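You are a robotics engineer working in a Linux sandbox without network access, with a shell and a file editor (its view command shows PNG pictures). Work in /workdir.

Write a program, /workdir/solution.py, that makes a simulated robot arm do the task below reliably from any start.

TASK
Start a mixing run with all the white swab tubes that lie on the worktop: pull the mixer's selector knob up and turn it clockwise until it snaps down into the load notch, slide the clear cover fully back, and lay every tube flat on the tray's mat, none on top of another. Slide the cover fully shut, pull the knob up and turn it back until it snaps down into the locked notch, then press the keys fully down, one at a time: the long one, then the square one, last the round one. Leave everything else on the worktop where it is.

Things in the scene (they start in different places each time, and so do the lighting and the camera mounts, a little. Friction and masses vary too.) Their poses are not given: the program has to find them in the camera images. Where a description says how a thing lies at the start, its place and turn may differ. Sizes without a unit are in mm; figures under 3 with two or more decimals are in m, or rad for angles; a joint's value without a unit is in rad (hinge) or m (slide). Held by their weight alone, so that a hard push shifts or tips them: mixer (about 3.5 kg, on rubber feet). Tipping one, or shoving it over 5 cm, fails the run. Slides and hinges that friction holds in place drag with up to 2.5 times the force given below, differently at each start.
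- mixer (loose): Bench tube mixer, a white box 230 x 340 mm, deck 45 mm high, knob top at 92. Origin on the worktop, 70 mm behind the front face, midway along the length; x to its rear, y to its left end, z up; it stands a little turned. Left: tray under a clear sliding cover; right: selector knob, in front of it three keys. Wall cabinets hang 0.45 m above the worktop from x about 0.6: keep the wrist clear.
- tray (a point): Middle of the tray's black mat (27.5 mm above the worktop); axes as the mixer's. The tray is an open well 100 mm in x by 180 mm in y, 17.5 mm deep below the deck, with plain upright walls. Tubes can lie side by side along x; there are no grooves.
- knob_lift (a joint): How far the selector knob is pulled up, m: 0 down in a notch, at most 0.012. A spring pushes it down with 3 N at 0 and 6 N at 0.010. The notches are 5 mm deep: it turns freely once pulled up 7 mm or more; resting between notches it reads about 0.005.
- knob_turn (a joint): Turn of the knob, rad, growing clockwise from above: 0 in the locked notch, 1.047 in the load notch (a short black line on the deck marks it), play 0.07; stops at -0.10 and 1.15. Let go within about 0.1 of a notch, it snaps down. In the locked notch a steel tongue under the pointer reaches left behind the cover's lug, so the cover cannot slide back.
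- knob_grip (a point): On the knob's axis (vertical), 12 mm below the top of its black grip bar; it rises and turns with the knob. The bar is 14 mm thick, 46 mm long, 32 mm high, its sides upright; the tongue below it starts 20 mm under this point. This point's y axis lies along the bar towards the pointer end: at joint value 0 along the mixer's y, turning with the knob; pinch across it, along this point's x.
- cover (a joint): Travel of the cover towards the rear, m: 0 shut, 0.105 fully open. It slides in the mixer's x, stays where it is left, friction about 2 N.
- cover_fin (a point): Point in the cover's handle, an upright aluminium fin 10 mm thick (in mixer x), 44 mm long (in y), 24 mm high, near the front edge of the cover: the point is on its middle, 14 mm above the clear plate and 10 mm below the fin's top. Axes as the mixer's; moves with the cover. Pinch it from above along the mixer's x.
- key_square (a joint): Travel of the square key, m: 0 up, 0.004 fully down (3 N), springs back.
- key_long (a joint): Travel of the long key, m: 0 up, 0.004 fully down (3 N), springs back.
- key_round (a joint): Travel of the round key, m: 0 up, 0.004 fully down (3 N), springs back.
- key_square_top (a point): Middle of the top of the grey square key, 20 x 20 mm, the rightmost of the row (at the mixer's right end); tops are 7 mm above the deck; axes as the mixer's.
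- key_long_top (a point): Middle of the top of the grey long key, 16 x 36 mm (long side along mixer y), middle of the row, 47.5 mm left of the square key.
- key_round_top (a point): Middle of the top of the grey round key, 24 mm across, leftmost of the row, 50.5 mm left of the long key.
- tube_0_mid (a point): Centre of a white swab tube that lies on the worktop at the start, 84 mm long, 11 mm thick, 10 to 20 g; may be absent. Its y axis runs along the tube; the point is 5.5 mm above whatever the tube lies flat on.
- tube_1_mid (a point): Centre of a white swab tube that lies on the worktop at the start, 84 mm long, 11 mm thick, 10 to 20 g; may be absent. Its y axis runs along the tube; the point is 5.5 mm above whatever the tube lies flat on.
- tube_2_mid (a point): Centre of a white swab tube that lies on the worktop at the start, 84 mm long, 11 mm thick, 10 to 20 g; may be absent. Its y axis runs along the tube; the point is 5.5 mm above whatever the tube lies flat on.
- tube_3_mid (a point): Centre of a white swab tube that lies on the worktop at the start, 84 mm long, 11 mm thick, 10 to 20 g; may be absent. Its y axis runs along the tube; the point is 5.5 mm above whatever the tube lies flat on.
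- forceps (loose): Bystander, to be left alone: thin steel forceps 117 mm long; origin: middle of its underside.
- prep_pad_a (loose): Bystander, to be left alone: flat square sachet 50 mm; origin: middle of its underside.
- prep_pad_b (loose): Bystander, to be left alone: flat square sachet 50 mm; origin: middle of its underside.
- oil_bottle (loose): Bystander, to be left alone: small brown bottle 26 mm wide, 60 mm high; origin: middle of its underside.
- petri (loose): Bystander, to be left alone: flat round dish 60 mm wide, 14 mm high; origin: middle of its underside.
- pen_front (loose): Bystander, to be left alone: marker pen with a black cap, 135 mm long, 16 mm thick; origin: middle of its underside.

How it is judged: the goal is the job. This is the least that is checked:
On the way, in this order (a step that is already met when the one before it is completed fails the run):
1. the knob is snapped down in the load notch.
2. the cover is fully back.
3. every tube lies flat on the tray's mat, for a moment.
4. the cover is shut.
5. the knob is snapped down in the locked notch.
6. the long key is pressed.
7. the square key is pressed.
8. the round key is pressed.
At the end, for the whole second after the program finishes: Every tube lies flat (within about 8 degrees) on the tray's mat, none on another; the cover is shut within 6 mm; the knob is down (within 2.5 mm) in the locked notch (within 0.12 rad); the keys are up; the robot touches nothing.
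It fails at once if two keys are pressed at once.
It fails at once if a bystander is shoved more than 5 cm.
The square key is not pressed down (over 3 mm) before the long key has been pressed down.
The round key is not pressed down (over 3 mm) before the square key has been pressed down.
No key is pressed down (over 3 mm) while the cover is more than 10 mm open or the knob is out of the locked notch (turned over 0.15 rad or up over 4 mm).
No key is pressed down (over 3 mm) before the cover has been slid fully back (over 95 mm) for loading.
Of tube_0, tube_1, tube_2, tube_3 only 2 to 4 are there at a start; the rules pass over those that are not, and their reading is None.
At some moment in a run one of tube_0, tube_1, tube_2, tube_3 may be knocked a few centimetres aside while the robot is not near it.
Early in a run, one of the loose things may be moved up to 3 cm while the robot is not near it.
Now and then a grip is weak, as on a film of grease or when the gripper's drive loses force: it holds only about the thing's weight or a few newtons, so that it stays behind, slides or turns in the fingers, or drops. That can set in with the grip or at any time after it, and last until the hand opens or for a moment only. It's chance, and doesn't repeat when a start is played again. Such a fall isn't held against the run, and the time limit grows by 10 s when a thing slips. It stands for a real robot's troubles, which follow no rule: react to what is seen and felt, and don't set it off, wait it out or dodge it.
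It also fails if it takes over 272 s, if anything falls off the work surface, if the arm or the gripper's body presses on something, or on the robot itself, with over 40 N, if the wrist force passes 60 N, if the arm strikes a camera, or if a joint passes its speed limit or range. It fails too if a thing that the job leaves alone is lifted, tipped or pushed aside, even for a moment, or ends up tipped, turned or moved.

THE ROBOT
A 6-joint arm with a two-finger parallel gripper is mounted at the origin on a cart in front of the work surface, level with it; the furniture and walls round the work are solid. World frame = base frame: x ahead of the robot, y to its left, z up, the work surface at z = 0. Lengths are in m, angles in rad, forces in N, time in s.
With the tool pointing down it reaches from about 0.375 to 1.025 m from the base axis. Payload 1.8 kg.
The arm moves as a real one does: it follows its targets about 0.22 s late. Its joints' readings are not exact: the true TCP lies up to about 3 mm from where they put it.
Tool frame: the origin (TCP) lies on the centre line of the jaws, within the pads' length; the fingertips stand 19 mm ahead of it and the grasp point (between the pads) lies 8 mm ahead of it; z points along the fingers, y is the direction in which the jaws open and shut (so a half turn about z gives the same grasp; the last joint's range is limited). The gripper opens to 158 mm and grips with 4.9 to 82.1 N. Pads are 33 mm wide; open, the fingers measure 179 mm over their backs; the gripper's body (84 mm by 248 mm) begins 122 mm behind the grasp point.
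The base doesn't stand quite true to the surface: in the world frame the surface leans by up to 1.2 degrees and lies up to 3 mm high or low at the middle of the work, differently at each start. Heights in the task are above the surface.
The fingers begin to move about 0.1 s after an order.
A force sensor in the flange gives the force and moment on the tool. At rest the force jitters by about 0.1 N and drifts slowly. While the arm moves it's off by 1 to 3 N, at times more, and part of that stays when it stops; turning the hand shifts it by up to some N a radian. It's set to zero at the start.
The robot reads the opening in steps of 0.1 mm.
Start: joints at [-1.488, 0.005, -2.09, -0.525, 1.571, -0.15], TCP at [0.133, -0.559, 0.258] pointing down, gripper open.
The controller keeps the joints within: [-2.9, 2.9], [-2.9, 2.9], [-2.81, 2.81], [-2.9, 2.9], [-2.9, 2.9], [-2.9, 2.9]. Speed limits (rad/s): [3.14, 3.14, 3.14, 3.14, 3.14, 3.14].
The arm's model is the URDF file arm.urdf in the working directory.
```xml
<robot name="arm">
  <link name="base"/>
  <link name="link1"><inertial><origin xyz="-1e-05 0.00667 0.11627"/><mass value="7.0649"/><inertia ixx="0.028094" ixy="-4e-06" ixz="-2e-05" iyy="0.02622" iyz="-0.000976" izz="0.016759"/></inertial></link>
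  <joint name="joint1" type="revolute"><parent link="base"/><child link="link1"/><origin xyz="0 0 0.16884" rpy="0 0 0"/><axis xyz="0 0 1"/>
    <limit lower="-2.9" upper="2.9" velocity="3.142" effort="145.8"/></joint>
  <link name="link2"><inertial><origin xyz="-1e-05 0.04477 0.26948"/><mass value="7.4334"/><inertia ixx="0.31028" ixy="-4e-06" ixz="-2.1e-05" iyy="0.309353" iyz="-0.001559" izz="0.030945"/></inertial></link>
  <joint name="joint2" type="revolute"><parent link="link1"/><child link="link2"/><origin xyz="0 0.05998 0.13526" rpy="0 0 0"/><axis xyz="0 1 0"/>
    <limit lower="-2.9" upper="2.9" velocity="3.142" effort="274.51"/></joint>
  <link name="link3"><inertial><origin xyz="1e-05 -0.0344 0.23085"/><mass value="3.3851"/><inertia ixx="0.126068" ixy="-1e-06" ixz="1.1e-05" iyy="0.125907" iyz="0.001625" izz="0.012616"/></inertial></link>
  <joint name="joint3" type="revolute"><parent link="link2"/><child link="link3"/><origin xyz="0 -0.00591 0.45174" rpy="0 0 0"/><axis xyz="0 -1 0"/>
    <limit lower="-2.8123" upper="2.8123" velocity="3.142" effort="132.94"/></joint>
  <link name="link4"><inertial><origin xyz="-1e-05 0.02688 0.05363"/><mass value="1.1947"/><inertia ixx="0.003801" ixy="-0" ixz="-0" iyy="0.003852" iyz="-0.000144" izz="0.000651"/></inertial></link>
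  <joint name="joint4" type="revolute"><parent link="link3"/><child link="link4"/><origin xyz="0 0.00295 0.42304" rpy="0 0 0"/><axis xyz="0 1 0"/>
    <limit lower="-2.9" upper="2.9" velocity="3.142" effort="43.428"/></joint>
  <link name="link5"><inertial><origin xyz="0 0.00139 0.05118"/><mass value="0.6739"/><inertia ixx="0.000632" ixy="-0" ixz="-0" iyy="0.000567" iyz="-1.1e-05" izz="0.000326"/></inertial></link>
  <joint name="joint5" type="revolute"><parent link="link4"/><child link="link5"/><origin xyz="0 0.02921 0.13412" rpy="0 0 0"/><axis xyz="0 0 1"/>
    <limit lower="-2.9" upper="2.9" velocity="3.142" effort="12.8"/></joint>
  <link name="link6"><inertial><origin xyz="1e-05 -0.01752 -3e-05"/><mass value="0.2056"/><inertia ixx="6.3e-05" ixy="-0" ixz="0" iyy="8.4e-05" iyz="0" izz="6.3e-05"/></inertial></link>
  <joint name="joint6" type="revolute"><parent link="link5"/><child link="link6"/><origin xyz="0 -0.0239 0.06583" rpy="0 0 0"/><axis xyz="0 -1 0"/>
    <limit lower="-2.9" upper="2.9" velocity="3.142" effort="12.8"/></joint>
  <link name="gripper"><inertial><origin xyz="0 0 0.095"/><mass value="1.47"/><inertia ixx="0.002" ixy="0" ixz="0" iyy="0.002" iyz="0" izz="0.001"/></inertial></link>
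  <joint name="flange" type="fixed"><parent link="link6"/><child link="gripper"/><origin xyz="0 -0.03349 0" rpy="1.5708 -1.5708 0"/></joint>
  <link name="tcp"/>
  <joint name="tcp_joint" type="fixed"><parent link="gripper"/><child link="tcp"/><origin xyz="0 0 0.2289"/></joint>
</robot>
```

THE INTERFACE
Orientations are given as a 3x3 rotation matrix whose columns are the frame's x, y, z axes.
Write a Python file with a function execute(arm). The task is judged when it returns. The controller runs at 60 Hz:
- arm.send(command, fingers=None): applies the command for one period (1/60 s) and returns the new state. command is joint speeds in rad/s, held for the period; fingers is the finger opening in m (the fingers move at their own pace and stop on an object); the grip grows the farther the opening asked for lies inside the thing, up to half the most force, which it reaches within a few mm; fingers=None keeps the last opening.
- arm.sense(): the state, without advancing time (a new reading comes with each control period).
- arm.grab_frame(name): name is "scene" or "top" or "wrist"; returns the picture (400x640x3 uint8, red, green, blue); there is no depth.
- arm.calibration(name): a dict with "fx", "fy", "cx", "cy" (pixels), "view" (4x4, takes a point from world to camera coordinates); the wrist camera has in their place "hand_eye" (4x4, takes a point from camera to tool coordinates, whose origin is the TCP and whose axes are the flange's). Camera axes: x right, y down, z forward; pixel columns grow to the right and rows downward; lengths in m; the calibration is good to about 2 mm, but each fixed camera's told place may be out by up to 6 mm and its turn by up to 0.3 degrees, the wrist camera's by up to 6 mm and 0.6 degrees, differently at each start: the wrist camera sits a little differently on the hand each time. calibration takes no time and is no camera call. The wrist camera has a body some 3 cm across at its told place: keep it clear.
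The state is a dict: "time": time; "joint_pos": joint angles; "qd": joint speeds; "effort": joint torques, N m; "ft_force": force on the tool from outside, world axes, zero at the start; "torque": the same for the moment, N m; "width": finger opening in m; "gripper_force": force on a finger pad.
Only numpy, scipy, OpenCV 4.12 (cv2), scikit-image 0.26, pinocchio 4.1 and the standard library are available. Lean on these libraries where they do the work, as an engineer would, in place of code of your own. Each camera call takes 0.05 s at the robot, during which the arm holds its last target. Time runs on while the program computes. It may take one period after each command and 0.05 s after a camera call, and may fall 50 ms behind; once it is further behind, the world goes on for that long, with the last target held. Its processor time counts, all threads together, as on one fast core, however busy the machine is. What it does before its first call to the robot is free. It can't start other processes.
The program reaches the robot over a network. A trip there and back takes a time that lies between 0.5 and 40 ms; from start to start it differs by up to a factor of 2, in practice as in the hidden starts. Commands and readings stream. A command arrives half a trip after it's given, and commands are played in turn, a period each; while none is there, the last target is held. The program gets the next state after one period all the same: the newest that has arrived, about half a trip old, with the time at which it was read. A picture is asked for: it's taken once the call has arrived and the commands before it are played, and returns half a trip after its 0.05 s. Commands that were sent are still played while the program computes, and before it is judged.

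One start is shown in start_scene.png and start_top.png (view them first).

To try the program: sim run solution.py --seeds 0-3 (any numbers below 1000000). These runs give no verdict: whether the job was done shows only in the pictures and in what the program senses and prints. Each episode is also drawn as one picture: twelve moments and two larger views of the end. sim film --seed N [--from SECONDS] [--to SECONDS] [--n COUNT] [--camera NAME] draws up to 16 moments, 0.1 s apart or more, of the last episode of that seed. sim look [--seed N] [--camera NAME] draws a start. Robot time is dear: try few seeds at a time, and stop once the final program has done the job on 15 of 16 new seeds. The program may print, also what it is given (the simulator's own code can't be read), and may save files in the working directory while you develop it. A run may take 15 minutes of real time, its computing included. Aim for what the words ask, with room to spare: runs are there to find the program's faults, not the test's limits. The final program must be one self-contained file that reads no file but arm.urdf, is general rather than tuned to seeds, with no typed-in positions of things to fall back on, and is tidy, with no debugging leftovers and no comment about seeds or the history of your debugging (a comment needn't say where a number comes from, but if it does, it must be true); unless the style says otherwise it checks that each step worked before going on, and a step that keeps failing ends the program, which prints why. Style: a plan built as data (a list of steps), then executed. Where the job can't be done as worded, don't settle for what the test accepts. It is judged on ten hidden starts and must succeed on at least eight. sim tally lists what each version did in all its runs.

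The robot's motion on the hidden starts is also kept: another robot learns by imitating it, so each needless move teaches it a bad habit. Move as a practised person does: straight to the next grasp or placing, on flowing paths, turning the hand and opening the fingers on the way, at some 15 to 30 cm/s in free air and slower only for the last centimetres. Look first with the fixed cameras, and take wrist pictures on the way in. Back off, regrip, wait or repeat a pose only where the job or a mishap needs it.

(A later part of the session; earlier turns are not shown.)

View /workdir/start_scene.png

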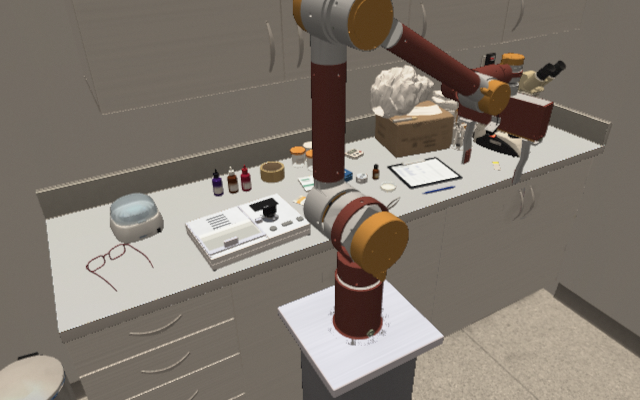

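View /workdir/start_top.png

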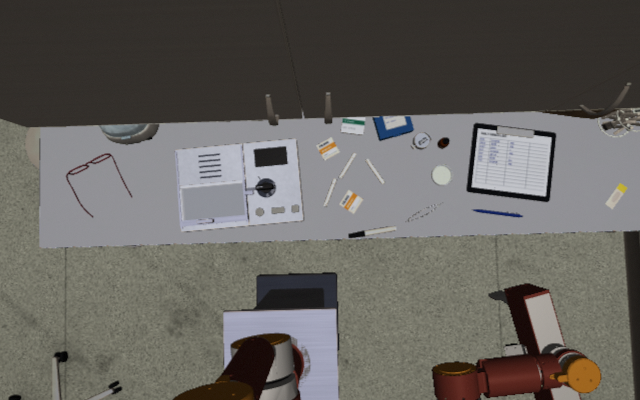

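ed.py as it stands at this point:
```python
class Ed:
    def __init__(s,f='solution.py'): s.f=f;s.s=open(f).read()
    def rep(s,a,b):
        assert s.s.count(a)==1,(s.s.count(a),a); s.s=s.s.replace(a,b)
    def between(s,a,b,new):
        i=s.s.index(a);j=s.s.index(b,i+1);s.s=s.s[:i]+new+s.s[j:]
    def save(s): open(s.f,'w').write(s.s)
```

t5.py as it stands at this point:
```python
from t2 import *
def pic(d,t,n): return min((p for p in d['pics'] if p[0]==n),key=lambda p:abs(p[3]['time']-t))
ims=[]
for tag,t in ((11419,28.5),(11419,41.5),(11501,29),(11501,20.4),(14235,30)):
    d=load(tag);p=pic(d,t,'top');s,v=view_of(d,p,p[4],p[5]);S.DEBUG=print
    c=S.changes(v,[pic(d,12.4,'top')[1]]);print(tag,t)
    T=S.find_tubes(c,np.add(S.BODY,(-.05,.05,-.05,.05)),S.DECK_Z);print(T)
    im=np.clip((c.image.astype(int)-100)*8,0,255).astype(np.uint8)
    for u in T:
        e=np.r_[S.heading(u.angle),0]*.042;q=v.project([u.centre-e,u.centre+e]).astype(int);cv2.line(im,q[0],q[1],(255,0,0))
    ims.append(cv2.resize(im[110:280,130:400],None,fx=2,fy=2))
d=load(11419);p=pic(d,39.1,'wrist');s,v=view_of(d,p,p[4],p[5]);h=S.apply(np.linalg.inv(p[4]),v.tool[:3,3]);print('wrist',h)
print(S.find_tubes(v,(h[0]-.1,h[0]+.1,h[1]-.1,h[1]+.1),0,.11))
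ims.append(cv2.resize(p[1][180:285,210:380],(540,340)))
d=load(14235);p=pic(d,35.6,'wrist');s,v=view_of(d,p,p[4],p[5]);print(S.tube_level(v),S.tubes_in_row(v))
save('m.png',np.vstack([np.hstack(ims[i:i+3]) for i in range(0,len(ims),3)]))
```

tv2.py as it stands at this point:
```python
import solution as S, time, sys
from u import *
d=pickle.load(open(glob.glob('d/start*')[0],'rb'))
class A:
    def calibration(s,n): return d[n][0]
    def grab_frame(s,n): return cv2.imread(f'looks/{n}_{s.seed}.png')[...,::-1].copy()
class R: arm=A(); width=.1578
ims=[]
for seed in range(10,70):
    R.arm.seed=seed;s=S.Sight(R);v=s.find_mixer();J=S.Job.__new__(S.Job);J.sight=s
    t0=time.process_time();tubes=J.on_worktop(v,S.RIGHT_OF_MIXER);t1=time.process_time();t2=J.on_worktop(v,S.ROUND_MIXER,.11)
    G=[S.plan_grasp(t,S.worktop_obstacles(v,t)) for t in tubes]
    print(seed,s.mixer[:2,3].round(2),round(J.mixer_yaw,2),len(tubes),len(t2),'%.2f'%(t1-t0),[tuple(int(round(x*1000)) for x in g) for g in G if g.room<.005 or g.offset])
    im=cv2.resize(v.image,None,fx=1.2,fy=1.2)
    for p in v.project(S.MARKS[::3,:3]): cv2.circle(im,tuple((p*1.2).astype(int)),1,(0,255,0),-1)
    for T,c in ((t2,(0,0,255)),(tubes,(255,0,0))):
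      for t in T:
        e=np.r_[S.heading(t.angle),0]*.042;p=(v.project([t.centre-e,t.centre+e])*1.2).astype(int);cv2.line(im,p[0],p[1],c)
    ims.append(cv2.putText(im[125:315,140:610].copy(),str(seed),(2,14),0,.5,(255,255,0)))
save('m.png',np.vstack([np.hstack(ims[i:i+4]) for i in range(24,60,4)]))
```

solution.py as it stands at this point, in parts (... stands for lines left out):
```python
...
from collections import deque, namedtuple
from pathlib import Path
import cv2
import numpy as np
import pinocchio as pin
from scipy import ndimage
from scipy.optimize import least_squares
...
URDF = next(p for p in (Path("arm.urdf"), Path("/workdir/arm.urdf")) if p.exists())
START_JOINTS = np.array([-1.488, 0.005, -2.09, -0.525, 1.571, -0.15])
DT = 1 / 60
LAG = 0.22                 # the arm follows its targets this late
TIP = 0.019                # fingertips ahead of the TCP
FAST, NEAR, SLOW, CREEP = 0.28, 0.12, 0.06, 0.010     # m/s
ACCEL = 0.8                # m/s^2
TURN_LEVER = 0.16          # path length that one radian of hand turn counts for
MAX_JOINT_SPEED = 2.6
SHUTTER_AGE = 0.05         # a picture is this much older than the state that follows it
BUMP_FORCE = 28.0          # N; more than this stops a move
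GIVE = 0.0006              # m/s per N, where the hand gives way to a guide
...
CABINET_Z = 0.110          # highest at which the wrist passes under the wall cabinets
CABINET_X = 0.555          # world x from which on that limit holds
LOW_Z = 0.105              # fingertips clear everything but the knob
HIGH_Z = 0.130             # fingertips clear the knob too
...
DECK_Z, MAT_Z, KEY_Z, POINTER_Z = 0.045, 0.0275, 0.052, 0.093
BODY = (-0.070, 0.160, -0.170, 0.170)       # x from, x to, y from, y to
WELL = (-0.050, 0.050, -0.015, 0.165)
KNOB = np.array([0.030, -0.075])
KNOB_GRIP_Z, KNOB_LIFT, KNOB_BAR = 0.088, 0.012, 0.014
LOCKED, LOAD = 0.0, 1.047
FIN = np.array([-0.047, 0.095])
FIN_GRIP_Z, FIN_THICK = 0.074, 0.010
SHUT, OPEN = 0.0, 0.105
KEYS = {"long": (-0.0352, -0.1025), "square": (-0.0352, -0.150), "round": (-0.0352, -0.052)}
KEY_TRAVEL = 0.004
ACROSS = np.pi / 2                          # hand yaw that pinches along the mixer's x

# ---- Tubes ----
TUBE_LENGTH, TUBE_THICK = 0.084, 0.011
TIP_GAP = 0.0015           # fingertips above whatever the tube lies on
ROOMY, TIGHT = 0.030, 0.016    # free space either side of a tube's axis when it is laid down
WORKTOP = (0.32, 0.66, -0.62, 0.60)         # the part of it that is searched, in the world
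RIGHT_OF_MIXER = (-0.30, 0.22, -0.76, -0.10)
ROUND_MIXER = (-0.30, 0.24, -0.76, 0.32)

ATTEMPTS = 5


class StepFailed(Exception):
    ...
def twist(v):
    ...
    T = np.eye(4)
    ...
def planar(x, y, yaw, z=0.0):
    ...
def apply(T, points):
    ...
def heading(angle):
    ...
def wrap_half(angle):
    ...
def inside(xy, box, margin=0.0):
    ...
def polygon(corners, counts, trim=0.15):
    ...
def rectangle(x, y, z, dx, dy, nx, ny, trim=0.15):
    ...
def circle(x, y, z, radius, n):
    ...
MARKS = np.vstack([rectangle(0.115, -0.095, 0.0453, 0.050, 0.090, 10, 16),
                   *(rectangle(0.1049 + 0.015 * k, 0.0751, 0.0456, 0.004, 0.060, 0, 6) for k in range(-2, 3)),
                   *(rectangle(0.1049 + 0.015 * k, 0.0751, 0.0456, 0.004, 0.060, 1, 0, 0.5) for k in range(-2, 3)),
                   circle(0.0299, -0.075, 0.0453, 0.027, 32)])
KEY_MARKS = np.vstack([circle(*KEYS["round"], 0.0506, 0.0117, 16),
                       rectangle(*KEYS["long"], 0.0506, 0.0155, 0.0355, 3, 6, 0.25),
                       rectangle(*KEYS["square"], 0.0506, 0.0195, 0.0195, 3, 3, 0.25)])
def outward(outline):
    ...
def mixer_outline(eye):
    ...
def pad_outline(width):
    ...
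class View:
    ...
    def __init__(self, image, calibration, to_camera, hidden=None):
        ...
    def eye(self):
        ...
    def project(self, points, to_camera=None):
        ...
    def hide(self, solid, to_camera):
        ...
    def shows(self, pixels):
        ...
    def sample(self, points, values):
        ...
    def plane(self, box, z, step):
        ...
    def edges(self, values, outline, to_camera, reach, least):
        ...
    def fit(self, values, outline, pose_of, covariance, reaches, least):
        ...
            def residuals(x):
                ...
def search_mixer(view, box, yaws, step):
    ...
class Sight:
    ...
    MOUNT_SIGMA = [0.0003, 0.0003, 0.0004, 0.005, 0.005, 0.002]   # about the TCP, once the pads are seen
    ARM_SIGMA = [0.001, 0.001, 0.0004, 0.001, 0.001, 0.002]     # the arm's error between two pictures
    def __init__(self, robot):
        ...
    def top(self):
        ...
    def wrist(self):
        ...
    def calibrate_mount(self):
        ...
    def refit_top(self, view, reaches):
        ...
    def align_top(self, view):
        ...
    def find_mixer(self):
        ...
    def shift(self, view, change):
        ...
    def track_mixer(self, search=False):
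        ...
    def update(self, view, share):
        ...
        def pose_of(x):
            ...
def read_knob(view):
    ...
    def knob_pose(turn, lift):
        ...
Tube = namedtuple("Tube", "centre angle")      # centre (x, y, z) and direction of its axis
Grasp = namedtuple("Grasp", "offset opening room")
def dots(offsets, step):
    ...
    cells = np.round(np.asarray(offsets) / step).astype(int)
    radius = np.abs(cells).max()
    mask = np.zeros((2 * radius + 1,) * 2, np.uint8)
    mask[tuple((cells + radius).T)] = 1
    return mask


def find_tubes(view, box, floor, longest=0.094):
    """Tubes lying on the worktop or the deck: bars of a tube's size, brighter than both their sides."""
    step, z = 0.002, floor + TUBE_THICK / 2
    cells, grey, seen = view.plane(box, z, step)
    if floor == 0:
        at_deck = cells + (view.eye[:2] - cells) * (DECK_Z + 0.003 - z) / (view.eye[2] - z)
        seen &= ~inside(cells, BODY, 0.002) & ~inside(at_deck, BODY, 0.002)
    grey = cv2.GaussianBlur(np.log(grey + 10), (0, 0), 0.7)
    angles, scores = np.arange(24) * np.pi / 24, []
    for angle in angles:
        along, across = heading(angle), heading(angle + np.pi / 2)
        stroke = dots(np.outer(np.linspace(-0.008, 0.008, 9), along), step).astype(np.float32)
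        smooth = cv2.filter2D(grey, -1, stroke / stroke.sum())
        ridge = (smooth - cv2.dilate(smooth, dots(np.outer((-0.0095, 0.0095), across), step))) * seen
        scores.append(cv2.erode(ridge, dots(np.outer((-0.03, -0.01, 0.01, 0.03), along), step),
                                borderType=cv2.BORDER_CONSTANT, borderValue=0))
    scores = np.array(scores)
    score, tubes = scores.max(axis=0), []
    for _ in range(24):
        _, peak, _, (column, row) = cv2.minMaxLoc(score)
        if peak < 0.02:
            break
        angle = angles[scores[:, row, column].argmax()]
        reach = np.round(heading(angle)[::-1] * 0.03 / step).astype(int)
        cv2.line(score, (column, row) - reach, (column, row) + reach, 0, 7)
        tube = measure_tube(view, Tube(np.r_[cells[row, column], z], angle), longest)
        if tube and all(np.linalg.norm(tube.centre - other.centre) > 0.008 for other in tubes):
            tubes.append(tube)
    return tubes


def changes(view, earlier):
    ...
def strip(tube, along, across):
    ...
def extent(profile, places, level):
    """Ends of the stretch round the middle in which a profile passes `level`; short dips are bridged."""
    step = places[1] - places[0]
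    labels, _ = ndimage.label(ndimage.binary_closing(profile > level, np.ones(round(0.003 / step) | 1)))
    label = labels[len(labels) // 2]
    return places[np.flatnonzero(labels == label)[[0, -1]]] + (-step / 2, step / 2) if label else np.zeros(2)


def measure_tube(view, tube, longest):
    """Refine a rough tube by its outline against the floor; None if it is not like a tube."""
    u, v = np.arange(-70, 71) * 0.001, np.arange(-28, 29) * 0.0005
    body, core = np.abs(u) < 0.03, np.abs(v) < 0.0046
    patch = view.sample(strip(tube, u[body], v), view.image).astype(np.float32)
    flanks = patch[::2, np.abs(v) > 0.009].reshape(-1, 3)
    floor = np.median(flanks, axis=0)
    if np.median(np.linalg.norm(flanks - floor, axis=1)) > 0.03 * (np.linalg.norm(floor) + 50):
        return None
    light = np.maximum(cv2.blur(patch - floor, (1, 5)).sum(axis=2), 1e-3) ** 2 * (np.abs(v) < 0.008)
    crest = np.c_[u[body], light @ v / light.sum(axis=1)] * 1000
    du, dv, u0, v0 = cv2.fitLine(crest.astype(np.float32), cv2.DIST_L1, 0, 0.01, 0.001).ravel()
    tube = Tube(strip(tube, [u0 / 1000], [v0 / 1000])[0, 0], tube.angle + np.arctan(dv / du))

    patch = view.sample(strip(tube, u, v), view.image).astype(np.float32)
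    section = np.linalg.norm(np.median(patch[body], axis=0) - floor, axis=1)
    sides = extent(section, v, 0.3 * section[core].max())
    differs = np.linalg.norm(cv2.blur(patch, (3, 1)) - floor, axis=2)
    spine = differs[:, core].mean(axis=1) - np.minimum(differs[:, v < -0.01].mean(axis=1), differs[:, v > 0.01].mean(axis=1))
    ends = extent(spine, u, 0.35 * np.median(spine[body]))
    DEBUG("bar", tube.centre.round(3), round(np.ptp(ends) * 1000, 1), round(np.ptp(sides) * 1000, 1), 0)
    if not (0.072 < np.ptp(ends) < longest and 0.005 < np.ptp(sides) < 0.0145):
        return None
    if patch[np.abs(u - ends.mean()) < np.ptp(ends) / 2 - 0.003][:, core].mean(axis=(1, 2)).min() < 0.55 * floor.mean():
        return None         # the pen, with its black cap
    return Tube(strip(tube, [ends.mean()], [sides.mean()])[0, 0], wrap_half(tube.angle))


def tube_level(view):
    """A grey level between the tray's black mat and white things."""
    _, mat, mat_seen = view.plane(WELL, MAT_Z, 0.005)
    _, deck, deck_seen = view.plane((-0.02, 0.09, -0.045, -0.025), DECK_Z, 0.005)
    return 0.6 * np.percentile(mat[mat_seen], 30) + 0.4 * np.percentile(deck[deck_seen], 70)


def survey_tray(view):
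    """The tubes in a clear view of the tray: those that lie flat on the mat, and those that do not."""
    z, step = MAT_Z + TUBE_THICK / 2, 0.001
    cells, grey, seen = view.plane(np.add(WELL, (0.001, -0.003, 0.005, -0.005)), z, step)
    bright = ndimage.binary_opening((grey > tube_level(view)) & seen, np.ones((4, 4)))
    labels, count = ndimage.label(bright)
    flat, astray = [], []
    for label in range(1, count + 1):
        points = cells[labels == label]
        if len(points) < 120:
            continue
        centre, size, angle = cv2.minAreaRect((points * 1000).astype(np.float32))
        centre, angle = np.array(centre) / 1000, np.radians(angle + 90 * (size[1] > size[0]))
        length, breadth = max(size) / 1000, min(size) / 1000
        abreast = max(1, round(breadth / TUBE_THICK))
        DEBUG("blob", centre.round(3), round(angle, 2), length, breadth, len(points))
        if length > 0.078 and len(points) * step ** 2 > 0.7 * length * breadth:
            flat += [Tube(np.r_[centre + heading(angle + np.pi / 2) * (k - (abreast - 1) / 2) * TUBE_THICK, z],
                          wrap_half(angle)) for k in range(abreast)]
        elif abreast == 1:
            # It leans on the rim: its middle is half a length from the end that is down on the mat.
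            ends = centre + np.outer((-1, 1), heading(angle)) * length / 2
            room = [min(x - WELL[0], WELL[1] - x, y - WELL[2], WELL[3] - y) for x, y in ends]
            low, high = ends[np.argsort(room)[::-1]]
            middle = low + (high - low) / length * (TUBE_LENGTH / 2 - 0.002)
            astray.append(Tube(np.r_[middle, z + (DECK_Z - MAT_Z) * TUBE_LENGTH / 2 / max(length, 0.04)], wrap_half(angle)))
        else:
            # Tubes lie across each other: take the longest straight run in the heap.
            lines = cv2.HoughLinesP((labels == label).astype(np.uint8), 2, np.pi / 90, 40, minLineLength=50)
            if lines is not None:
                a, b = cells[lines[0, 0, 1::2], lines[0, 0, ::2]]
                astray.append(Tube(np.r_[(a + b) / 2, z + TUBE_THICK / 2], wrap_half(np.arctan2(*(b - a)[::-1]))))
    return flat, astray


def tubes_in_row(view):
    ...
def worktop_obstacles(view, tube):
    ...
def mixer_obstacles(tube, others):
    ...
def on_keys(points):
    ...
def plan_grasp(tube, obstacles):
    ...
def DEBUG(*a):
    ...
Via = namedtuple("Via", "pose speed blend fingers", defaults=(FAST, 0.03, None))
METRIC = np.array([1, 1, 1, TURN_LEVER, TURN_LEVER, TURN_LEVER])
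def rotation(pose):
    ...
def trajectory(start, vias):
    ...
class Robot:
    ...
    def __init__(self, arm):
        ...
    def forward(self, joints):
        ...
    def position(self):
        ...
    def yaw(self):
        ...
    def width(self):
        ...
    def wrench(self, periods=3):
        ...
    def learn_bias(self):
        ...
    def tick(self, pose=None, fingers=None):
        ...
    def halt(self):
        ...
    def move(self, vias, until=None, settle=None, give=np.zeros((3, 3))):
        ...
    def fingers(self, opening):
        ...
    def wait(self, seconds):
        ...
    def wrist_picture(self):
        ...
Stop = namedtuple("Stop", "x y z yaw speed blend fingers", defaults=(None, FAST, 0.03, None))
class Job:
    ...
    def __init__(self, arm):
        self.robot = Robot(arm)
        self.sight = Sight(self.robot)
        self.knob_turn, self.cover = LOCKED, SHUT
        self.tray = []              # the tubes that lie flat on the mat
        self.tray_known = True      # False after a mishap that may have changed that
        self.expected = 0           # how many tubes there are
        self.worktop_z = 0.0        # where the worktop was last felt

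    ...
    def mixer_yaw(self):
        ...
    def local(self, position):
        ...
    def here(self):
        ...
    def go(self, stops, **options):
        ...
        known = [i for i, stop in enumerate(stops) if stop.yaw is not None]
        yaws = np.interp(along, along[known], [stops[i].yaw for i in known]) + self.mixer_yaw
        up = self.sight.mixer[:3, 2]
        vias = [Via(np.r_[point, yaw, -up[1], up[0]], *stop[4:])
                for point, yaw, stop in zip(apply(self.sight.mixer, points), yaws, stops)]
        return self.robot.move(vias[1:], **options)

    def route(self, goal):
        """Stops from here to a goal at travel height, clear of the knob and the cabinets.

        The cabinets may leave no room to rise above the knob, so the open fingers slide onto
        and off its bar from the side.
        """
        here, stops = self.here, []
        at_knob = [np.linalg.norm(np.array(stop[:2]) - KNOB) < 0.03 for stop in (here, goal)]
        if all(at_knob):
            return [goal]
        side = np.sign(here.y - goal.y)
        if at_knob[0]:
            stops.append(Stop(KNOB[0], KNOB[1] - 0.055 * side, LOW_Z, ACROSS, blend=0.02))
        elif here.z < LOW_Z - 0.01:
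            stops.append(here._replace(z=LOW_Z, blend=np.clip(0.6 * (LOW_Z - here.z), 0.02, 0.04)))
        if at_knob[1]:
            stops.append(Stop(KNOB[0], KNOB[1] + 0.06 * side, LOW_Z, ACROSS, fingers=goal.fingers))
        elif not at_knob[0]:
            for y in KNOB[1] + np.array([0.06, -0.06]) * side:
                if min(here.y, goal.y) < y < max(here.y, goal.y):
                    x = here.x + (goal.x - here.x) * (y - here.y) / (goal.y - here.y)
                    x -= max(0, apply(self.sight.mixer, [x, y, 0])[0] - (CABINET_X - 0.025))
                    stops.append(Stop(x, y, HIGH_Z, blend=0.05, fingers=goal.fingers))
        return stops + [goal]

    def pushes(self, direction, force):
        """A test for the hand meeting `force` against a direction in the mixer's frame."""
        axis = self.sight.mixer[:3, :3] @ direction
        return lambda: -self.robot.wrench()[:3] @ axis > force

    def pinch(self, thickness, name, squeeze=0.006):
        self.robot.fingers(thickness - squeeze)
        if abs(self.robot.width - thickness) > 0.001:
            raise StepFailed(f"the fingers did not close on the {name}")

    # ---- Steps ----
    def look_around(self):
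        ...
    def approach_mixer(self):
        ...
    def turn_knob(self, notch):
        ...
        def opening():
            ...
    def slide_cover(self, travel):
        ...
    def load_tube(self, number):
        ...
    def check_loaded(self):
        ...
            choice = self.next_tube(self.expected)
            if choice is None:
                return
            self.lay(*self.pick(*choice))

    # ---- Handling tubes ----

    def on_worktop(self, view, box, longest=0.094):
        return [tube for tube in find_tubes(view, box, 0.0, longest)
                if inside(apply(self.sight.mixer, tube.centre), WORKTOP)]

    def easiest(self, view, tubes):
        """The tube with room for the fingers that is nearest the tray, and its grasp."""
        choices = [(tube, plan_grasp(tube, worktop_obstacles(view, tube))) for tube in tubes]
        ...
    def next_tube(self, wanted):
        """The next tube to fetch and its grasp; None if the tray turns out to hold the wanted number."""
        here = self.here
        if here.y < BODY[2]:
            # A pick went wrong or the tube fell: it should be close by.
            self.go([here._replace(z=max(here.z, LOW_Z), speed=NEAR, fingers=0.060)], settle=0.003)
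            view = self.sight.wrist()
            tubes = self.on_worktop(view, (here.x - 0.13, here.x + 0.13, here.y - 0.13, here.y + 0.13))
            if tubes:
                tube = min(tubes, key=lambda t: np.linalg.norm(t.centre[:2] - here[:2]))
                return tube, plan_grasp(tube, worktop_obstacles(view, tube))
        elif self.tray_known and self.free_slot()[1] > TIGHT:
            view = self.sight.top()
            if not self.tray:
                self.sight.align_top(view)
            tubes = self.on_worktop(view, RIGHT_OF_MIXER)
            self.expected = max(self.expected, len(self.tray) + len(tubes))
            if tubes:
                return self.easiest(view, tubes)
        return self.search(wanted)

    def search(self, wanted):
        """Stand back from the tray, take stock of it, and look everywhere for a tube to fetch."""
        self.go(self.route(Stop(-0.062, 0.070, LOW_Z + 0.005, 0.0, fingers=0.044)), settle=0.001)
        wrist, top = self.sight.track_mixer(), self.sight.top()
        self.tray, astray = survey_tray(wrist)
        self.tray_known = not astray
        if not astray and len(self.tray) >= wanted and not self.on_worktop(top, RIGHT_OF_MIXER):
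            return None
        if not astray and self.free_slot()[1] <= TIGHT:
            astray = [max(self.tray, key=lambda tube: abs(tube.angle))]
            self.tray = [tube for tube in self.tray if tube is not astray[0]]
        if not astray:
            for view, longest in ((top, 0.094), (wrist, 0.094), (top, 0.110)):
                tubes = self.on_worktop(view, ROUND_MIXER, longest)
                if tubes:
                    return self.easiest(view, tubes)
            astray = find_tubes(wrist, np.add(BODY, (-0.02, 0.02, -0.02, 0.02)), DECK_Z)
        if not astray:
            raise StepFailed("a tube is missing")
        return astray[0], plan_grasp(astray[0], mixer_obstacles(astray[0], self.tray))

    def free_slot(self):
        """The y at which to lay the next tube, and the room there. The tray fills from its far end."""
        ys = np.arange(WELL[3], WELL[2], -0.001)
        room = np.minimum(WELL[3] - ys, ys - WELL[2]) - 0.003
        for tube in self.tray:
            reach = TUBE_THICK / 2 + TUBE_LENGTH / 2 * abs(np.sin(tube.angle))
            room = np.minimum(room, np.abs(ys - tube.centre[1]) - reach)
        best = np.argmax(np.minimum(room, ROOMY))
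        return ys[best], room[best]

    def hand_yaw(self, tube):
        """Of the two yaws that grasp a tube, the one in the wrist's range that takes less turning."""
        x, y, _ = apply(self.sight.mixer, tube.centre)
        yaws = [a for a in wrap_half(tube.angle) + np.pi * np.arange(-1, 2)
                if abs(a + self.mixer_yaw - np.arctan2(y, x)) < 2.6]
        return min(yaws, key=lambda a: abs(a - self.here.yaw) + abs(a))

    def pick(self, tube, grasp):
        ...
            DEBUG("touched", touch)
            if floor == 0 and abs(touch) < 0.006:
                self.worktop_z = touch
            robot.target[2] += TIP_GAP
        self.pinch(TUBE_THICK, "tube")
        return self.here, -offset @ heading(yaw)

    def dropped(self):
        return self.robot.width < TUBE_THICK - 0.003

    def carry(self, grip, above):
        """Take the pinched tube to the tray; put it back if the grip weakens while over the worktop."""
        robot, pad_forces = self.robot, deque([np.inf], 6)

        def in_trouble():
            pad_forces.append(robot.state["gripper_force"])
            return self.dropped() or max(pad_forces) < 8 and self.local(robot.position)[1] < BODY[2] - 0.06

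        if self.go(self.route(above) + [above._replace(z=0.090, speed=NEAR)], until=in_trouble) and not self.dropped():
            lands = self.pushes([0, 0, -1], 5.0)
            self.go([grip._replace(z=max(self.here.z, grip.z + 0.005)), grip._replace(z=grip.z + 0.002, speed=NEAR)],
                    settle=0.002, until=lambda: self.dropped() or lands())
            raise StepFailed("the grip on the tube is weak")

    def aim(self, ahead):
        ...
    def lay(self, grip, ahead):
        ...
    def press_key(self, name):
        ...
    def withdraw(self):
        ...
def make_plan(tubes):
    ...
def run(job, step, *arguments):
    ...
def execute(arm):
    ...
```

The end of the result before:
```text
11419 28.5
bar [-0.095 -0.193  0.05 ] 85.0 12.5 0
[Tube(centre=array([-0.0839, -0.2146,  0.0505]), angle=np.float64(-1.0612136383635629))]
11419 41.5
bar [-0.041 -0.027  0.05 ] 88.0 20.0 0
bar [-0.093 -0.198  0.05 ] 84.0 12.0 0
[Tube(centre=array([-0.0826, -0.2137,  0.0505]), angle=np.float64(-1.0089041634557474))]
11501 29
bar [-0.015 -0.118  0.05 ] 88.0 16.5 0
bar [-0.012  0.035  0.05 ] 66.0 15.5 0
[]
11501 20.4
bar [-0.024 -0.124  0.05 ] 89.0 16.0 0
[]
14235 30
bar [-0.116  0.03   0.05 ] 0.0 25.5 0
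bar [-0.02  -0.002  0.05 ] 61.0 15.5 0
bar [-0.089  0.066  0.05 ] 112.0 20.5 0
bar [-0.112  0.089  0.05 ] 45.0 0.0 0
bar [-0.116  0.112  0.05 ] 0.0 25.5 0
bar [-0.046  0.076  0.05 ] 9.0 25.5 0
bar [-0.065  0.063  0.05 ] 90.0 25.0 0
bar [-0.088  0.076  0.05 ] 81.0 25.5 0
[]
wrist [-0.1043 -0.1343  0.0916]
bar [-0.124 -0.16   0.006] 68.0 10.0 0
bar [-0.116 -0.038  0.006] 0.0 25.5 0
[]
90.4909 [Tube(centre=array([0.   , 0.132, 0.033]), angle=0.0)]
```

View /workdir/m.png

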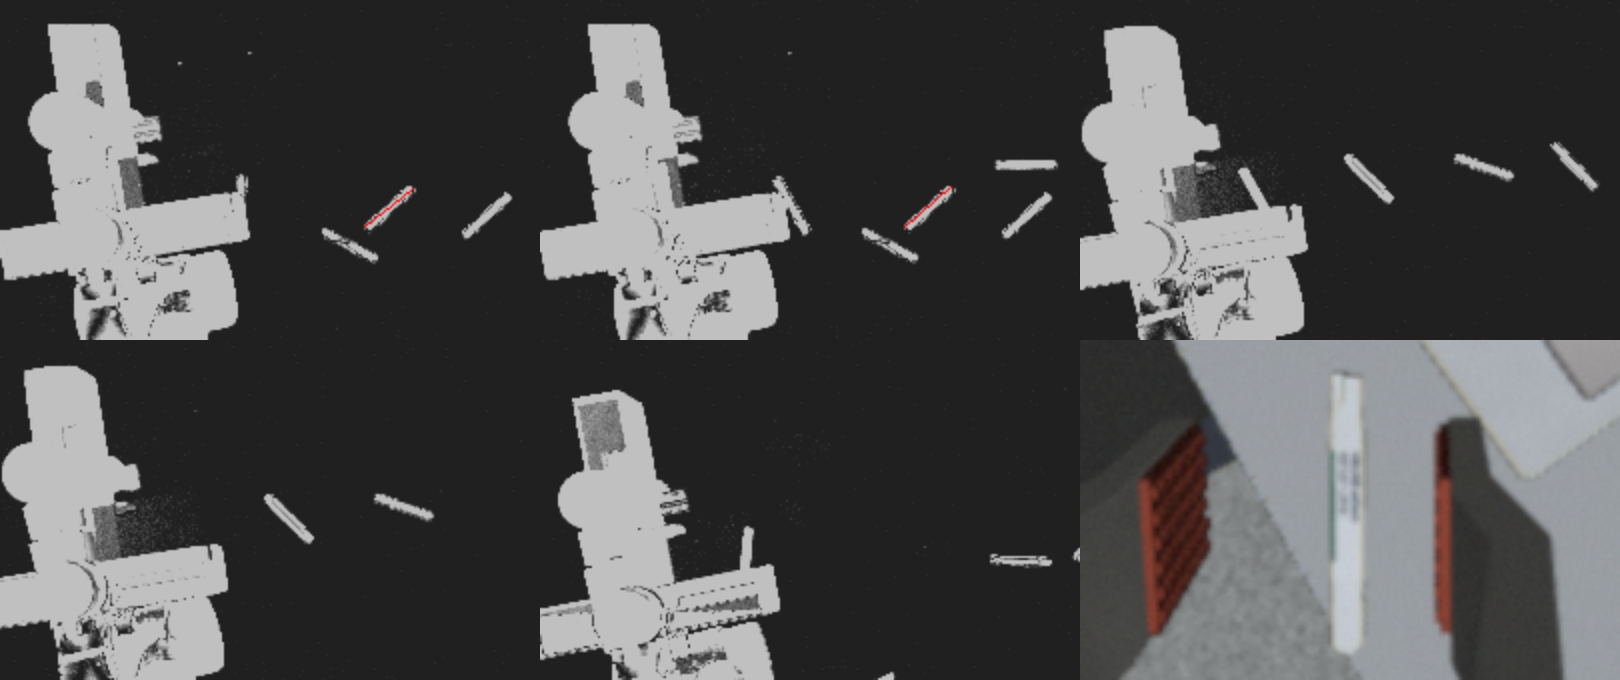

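```bash
cd /workdir; python - <<'E'
from ed import Ed
e=Ed()
e.rep('''def find_tubes(view, box, floor, longest=0.094):''','''def find_tubes(view, box, floor, largest=TUBE_LIMITS):''')
e.rep("angle), longest)","angle), largest)")
e.rep("def measure_tube(view, tube, longest):","def measure_tube(view, tube, largest):")
e.rep("WORKTOP = (","TUBE_LIMITS, LOOSE_LIMITS = (0.094, 0.0145), (0.106, 0.019)     # most length and breadth in a picture\nWORKTOP = (")
e.between("    spine = differs[:, core]","    if patch[np.abs(u - ends",'''    spine = differs[:, core].mean(axis=1)
    ends = extent(spine, u, 0.35 * np.median(spine[body]))
    if np.ptp(ends) > TUBE_LIMITS[0]:
        # An end may touch something broad, which shows on both flanks as well.
        spine -= np.minimum(differs[:, v < -0.01].mean(axis=1), differs[:, v > 0.01].mean(axis=1))
        ends = extent(spine, u, 0.35 * np.median(spine[body]))
    DEBUG("bar", tube.centre.round(3), round(np.ptp(ends) * 1000, 1), round(np.ptp(sides) * 1000, 1), 0)
    if not (0.072 < np.ptp(ends) < largest[0] and 0.005 < np.ptp(sides) < largest[1]):
        return None
''')
e.rep('''def tube_level(view):''','''def stands_out(view, tube):
    """Whether a tube's place on the worktop is brighter than its sides all along."""
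    grey = view.sample(strip(tube, np.linspace(-0.03, 0.03, 13), (-0.011, -0.002, 0, 0.002, 0.011)), view.grey)
    return np.mean(grey[:, 1:4].max(axis=1) > 1.05 * np.median(grey[:, [0, 4]])) > 0.75


def tube_level(view):''')
e.rep("    bright = ndimage.binary_opening((grey > tube_level(view)) & seen, np.ones((4, 4)))","    bright = ndimage.binary_opening(ndimage.binary_fill_holes((grey > tube_level(view)) & seen), np.ones((3, 3)))")
e.rep('''    def on_worktop(self, view, box, longest=0.094):
        return [tube for tube in find_tubes(view, box, 0.0, longest)''','''    def on_worktop(self, view, box, largest=TUBE_LIMITS):
        return [tube for tube in find_tubes(view, box, 0.0, largest)''')
e.rep('''                self.sight.align_top(view)
''','''                self.sight.align_top(view)
            if not self.references:
                self.references.append(view.image)
''')
e.rep('''        self.worktop_z = 0.0 ''','''        self.references = []        # top pictures of the open mixer before any tube was lifted
        self.worktop_z = 0.0 ''')
e.between("    def search(","    def free_slot",'''    def search(self, wanted):
        """Stand back from the tray, take stock of it, and look everywhere for a tube to fetch."""
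        self.go(self.route(Stop(-0.060, 0.125, LOW_Z + 0.005, 0.0, fingers=0.044)), settle=0.001)
        self.tray, astray = survey_tray(self.sight.track_mixer())
        self.tray_known = not astray
        top = self.sight.top()
        tubes = self.on_worktop(top, ROUND_MIXER)
        if not astray and not tubes and len(self.tray) >= wanted:
            return None
        if not astray and self.free_slot()[1] <= TIGHT:
            astray = [self.tray.pop(np.argmax([abs(tube.angle) for tube in self.tray]))]
        if astray:
            return astray[0], plan_grasp(astray[0], mixer_obstacles(astray[0], self.tray))
        choice = self.easiest(top, tubes) if tubes else self.stray(top)
        if not choice:
            # The arm itself may be hiding it.
            self.go(self.route(Stop(0.0, BODY[2] - 0.12, HIGH_Z, 0.0)), settle=0.002)
            choice = self.stray(self.sight.top())
        if not choice:
            raise StepFailed("a tube is missing")
        return choice

    def stray(self, top):
        """A tube that has fallen on the mixer or rolled up against something, found as a change in the scene."""
        changed = changes(top, self.references or [top.image])
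        for tube in find_tubes(changed, np.add(BODY, (-0.05, 0.05, -0.05, 0.05)), DECK_Z, LOOSE_LIMITS):
            if inside(tube.centre, BODY) and not inside(tube.centre, WELL, -0.005):
                return tube, plan_grasp(tube, mixer_obstacles(tube, []))
        tubes = [tube for tube in self.on_worktop(changed, ROUND_MIXER, LOOSE_LIMITS) if stands_out(top, tube)]
        tubes = tubes or self.on_worktop(top, ROUND_MIXER, (LOOSE_LIMITS[0], TUBE_LIMITS[1]))
        return self.easiest(top, tubes) if tubes else None

''')
e.between("    def pick(","    def dropped",'''    def close_look(self, tube):
        """The tube as the wrist camera sees it from just above."""
        view, (x, y, _) = self.sight.wrist(), tube.centre
        for seen in self.on_worktop(view, (x - 0.07, x + 0.07, y - 0.07, y + 0.07), (LOOSE_LIMITS[0], TUBE_LIMITS[1])):
            if np.linalg.norm(seen.centre - tube.centre) < 0.015:
                DEBUG("tube", (seen.centre - tube.centre).round(4), wrap_half(seen.angle - tube.angle))
                return seen
        if not stands_out(view, tube):
            raise StepFailed("the tube is not where it was")
        DEBUG("tube by top")
        return tube

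    def pick(self, tube, grasp):
        """Pinch a tube. Returns the grip and how far ahead of it, along the tool's x, the tube's middle is."""
        robot = self.robot
        floor, offset = tube.centre[2] - TUBE_THICK / 2, grasp.offset * heading(tube.angle)
        above = Stop(*(tube.centre[:2] + offset), LOW_Z, self.hand_yaw(tube), fingers=0.052)
        on_mixer = floor > MAT_Z / 2
        DEBUG("pick", tube.centre.round(4), round(tube.angle, 2), np.round(grasp, 4))
        if on_mixer:
            self.tray_known = False
            self.go(self.route(above._replace(z=HIGH_Z, fingers=grasp.opening)))
        else:
            self.go(self.route(above) + [above._replace(z=0.075, speed=NEAR)])
            tube, floor = self.close_look(tube), self.worktop_z

        # The last millimetres are crept, until the fingertips touch what the tube lies on.
        yaw = above.yaw + wrap_half(tube.angle - above.yaw)
        doubt = 0.008 if on_mixer or grasp.room < 0 else 0.003
        grip = Stop(*(tube.centre[:2] + offset), floor + TIP + doubt, yaw, SLOW, 0.001, grasp.opening)
        lowest = floor + TIP - 0.006
        fingertips = strip(Tube(np.array(grip[:3]), yaw), np.linspace(-0.017, 0.017, 5), np.linspace(-0.023, 0.023, 7))
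        if on_keys(fingertips).any():
            lowest = KEY_Z + TIP - 0.001
        try:
            if self.go([grip._replace(z=grip.z + 0.022, speed=NEAR, blend=0.01), grip, grip._replace(z=lowest, speed=CREEP)],
                       settle=0.001, until=self.pushes([0, 0, -1], 3.5)):
                touch = self.local(robot.position)[2] - TIP
                DEBUG("touched", touch)
                if not on_mixer and abs(touch) < 0.005:
                    self.worktop_z = touch
                robot.target[2] += TIP_GAP
            if len(self.references) == 1:
                robot.tick(fingers=TUBE_THICK - SQUEEZE)
                self.references.append(self.sight.top().image)
            self.pinch(TUBE_THICK, "tube")
        except StepFailed:
            robot.fingers(max(grasp.opening, robot.width + 0.004))
            raise
        return self.here, -offset @ heading(yaw)

''')
e.rep("name, squeeze=0.006):","name, squeeze=SQUEEZE):")
e.rep("abs(self.robot.width - thickness) > 0.001:","abs(self.robot.width - thickness) > 0.0016:")
e.rep("GIVE = ","SQUEEZE = 0.006            # how far inside a thing the fingers are sent for a firm grip\nGIVE = ")
e.rep('''            stops.append(here._replace(z=LOW_Z, blend=np.clip(0.6 * (LOW_Z - here.z), 0.02, 0.04)))''','''            z = HIGH_Z if np.linalg.norm(np.array(here[:2]) - KNOB) < 0.1 else LOW_Z
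            stops.append(here._replace(z=z, blend=np.clip(0.6 * (LOW_Z - here.z), 0.02, 0.04)))''')
e.rep('''                    x = here.x + (goal.x - here.x) * (y - here.y) / (goal.y - here.y)
''','''                    x = max(here.x + (goal.x - here.x) * (y - here.y) / (goal.y - here.y), front)
''')
e.rep("def route(self, goal):","def route(self, goal, front=-np.inf):")
e.rep('''        and off its bar from the side.
''','''        and off its bar from the side. The way over the knob keeps behind x = `front`.
''')
e.rep('''        if self.go(self.route(above) + [above._replace(z=0.090, speed=NEAR)], until=in_trouble) and not self.dropped():''','''        stops = self.route(above, front=-0.01) + [above._replace(z=0.090, speed=NEAR)]     # clear of the worktop's edge
        if self.go(stops, until=in_trouble) and not self.dropped():''')
e.save()
E
sed -i 's/S.ROUND_MIXER,.11/S.ROUND_MIXER,(.106,.0145)/' tv2.py; OMP_NUM_THREADS=1 python tv2.py | awk '{print $1":"$(NF-3)"/"$(NF-2)}' | tr '\n' ' '
sed -i 's/,0,.11))/,0,(.106,.0145)))/; s/,S.DECK_Z);/,S.DECK_Z,S.LOOSE_LIMITS);/' t5.py; python t5.py | grep -v bar
(cat solution.py devtail.py inj.py; echo '_DROPS=[-0.13,-0.06]') > dev.py; time sim run dev.py --seeds 20,24,17 | grep -v -E "lift|pads|study|row|ahead"
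```

```text
10:4/4 11:4/4 12:4/4 13:2/2 14:4/4 15:4/4 16:4/4 17:2/2 18:4/4 19:3/3 20:2/3 21:4/4 22:4/4 23:2/2 24:3/3 25:2/2 26:2/2 27:3/3 28:2/2 29:4/4 30:2/2 31:3/3 32:2/2 33:0.07/[(26, 34:0.05/[(-20, 35:2/2 36:3/3 37:0.06/[(14, 38:3/3 39:2/2 40:4/4 41:3/3 42:2/2 43:3/3 44:4/4 45:4/4 46:3/3 47:4/4 48:0.05/[(-20, 49:3/3 50:2/2 51:3/3 52:2/2 53:4/4 54:3/3 55:4/4 56:2/2 57:4/4 58:3/3 59:2/2 60:4/4 61:4/4 62:2/2 63:4/4 64:4/4 65:3/3 66:4/4 67:3/3 68:2/2 69:2/2 11419 28.5
[Tube(centre=array([-0.0839, -0.2146,  0.0505]), angle=np.float64(-1.0612136383635629))]
11419 41.5
[Tube(centre=array([-0.0826, -0.2137,  0.0505]), angle=np.float64(-1.0089041634557474))]
11501 29
[Tube(centre=array([-0.0146, -0.1174,  0.0505]), angle=np.float64(0.6491171973234557))]
11501 20.4
[Tube(centre=array([-0.0145, -0.1174,  0.0505]), angle=np.float64(0.6404471578484916))]
14235 30
[]
wrist [-0.1043 -0.1343  0.0916]
[Tube(centre=array([-0.1442, -0.1855,  0.0055]), angle=np.float64(0.9176303180832388))]
90.4909 [Tube(centre=array([0.   , 0.132, 0.033]), angle=0.0)]
seed 20: ran (56.23 s, 1.28 s of it while the program computed)
  peaks (forces smoothed over 0.04 s; joint_speed as a share of its limit): {'wrist_N': 21.76, 'joint_speed': 0.53}
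  printed:
    tag 14235
    8.31 knob 1.0289 -0.0001
    12.38 cover 0.1043 0.0099
    12.74 top error [-0.0024 -0.0046]
    12.74 pick [-0.094  -0.3723  0.0055] 1.35 [0.    0.024 1.   ]
    15.43 tube [-0.0001  0.002   0.    ] -0.0211
    16.68 touched 0.0004
    18.59 INJECT [-0.0195 -0.1572  0.1275]
    19.69 >>> load_tube 1: the tube slipped out of the fingers
    21.38 pick [-0.0797 -0.4822  0.0055] -0.86 [0.    0.024 1.   ]
    24.38 tube [-0.0005  0.0035  0.    ] -0.0062
    25.73 touched -0.0003
    28.20 INJECT [-0.0096 -0.0883  0.1312]
    29.30 >>> load_tube 1: the tube slipped out of the fingers
    30.55 blob [-0.007 -0.002] 3.07 0.0852 0.0107 804
    30.90 blob [-0.007 -0.002] 3.07 0.0847 0.0106 794
    30.90 pick [ 0.0032 -0.1386  0.0505] -0.13 [0.    0.024 0.006]
    34.03 touched 0.0454
    37.36 placed [0.0007 0.1321 0.0489] 0.0106
    37.71 known False
    38.99 blob [-0.006 -0.002] 3.07 0.0856 0.0106 805
    38.99 blob [-0.001  0.132] 3.14 0.084 0.01 860
    42.95 cover 0.0 0.0099
    48.98 knob 0.0051 -0.0005
    50.75 key True 0.004
    52.30 key True 0.004
    53.97 key True 0.004
    54.83 >>> The mixing run is started.
seed 24: ran (74.57 s, 1.37 s of it while the program computed)
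  peaks (forces smoothed over 0.04 s; joint_speed as a share of its limit): {'wrist_N': 39.68, 'joint_speed': 0.45}
  printed:
    tag 11419
    7.78 knob 1.0257 -0.0004
    11.93 cover 0.1043 0.0099
    12.30 top error [-0.0027  0.0077]
    12.30 pick [-0.0799 -0.2219  0.0055] -1.0 [0.     0.024  0.0175]
    15.15 tube [-0.0019  0.0013  0.    ] 0.0019
    16.35 touched 0.0011
    17.68 INJECT [-0.0365 -0.1591  0.1188]
    18.78 >>> load_tube 1: the tube slipped out of the fingers
    20.40 pick [-0.1127 -0.3542  0.0055] -0.99 [0.    0.024 0.027]
    22.94 tube [-0.0018  0.0012  0.    ] -0.0071
    24.32 touched -0.0
    25.69 >>> load_tube 1: the grip on the tube is weak
    26.70 pick [-0.1156 -0.3512  0.0055] -1.0 [0.     0.024  0.0055]
    27.22 tube [-0.0002  0.0008  0.    ] -0.0
    28.50 touched -0.0
    30.58 INJECT [-0.0111 -0.0862  0.1299]
    31.68 >>> load_tube 1: the tube slipped out of the fingers
    32.95 blob [-0.     0.005] 3.09 0.0853 0.0115 964
    32.95 pick [-0.042  -0.3649  0.0055] 1.43 [0.    0.024 1.   ]
    35.63 tube [-0.0011 -0.0004  0.    ] -0.0194
    36.95 touched -0.0003
    41.42 placed [-0.0028  0.081   0.0488] 0.0106
    41.77 known False
    43.11 blob [-0.002  0.081] 0.0 0.085 0.01 935
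    43.11 pick [-0.0008 -0.0173  0.0505] 0.01 [0.    0.024 0.006]
    45.94 touched 0.046
    46.64 >>> load_tube 3: the fingers did not close on the tube
    48.52 blob [-0.002  0.081] 0.0 0.085 0.01 937
    48.52 pick [-0.1051 -0.5218  0.0055] 1.34 [-0.026  0.024 -0.001]
    51.78 tube by top
    53.62 touched -0.0016
    54.15 >>> load_tube 3: the fingers did not close on the tube
    58.77 blob [-0.002  0.081] 0.0 0.085 0.01 937
    58.77 pick [-0.0008 -0.0171  0.0505] 0.01 [0.    0.024 0.006]
    61.62 touched 0.046
    62.32 >>> load_tube 3: the fingers did not close on the tube
    64.22 blob [-0.002  0.081] 0.0 0.085 0.01 936
    64.22 pick [-0.0007 -0.017   0.0505] 0.01 [0.    0.024 0.006]
    66.99 touched 0.046
    67.69 >>> load_tube 3: the fingers did not close on the tube
    69.58 blob [-0.002  0.081] 0.0 0.085 0.01 935
    69.58 pick [-0.001  -0.0173  0.0505] 0.01 [0.    0.024 0.006]
    72.42 touched 0.046
    73.12 >>> load_tube 3: the fingers did not close on the tube
    73.12 >>> Stopped: load_tube 3 failed 5 times; last, the fingers did not close on the tube.
seed 17: ran (61.65 s, 1.2 s of it while the program computed)
  peaks (forces smoothed over 0.04 s; joint_speed as a share of its limit): {'wrist_N': 30.24, 'joint_speed': 0.53}
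  printed:
    tag 11501
    8.07 knob 1.0282 0.0005
    12.12 cover 0.1043 0.0099
    12.48 top error [-0.0048  0.0046]
    12.48 pick [-0.0172 -0.2788  0.0055] 1.07 [0.    0.024 1.   ]
    14.84 tube [-0.0008  0.0005  0.    ] 0.0018
    16.07 touched 0.0006
    17.59 INJECT [-0.0109 -0.156   0.1256]
    18.69 >>> load_tube 1: the tube slipped out of the fingers
    20.38 pick [-0.0375 -0.4024  0.0055] 0.62 [0.    0.024 1.   ]
    23.10 tube [ 0.0009 -0.0013  0.    ] 0.0007
    24.55 touched -0.0012
    26.72 INJECT [-0.0088 -0.0893  0.1303]
    27.82 >>> load_tube 1: the tube slipped out of the fingers
    29.15 blob [-0.016  0.014] 0.42 0.0758 0.0113 777
    29.15 pick [-0.0181  0.0128  0.0427] 0.42 [0.02  0.024 0.005]
    35.12 placed [0.0219 0.1323 0.0495] 0.0106
    35.47 known False
    36.85 blob [-0.002  0.133] 3.14 0.085 0.01 881
    36.85 pick [ 0.0035 -0.1293  0.0505] 0.14 [0.     0.024  0.0045]
    40.11 touched 0.0453
    43.13 placed [0.0002 0.0972 0.0488] 0.0106
    43.48 known False
    44.80 blob [-0.002  0.133] 3.14 0.085 0.01 885
    44.80 blob [-0.001  0.097] 3.14 0.084 0.01 864
    48.73 cover 0.0 0.0099
    54.47 knob 0.0162 -0.0001
    56.22 key True 0.0036
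    57.73 key True 0.0037
    59.37 key True 0.0035
    60.27 >>> The mixing run is started.
seed 17 drawn, picture: /workdir/pics/film_20_17.png
seed 20 drawn, picture: /workdir/pics/film_20_20.png
seed 24 drawn, picture: /workdir/pics/film_20_24.png
3 run

real	2m15.550s
user	0m0.039s
sys	0m0.011s
```

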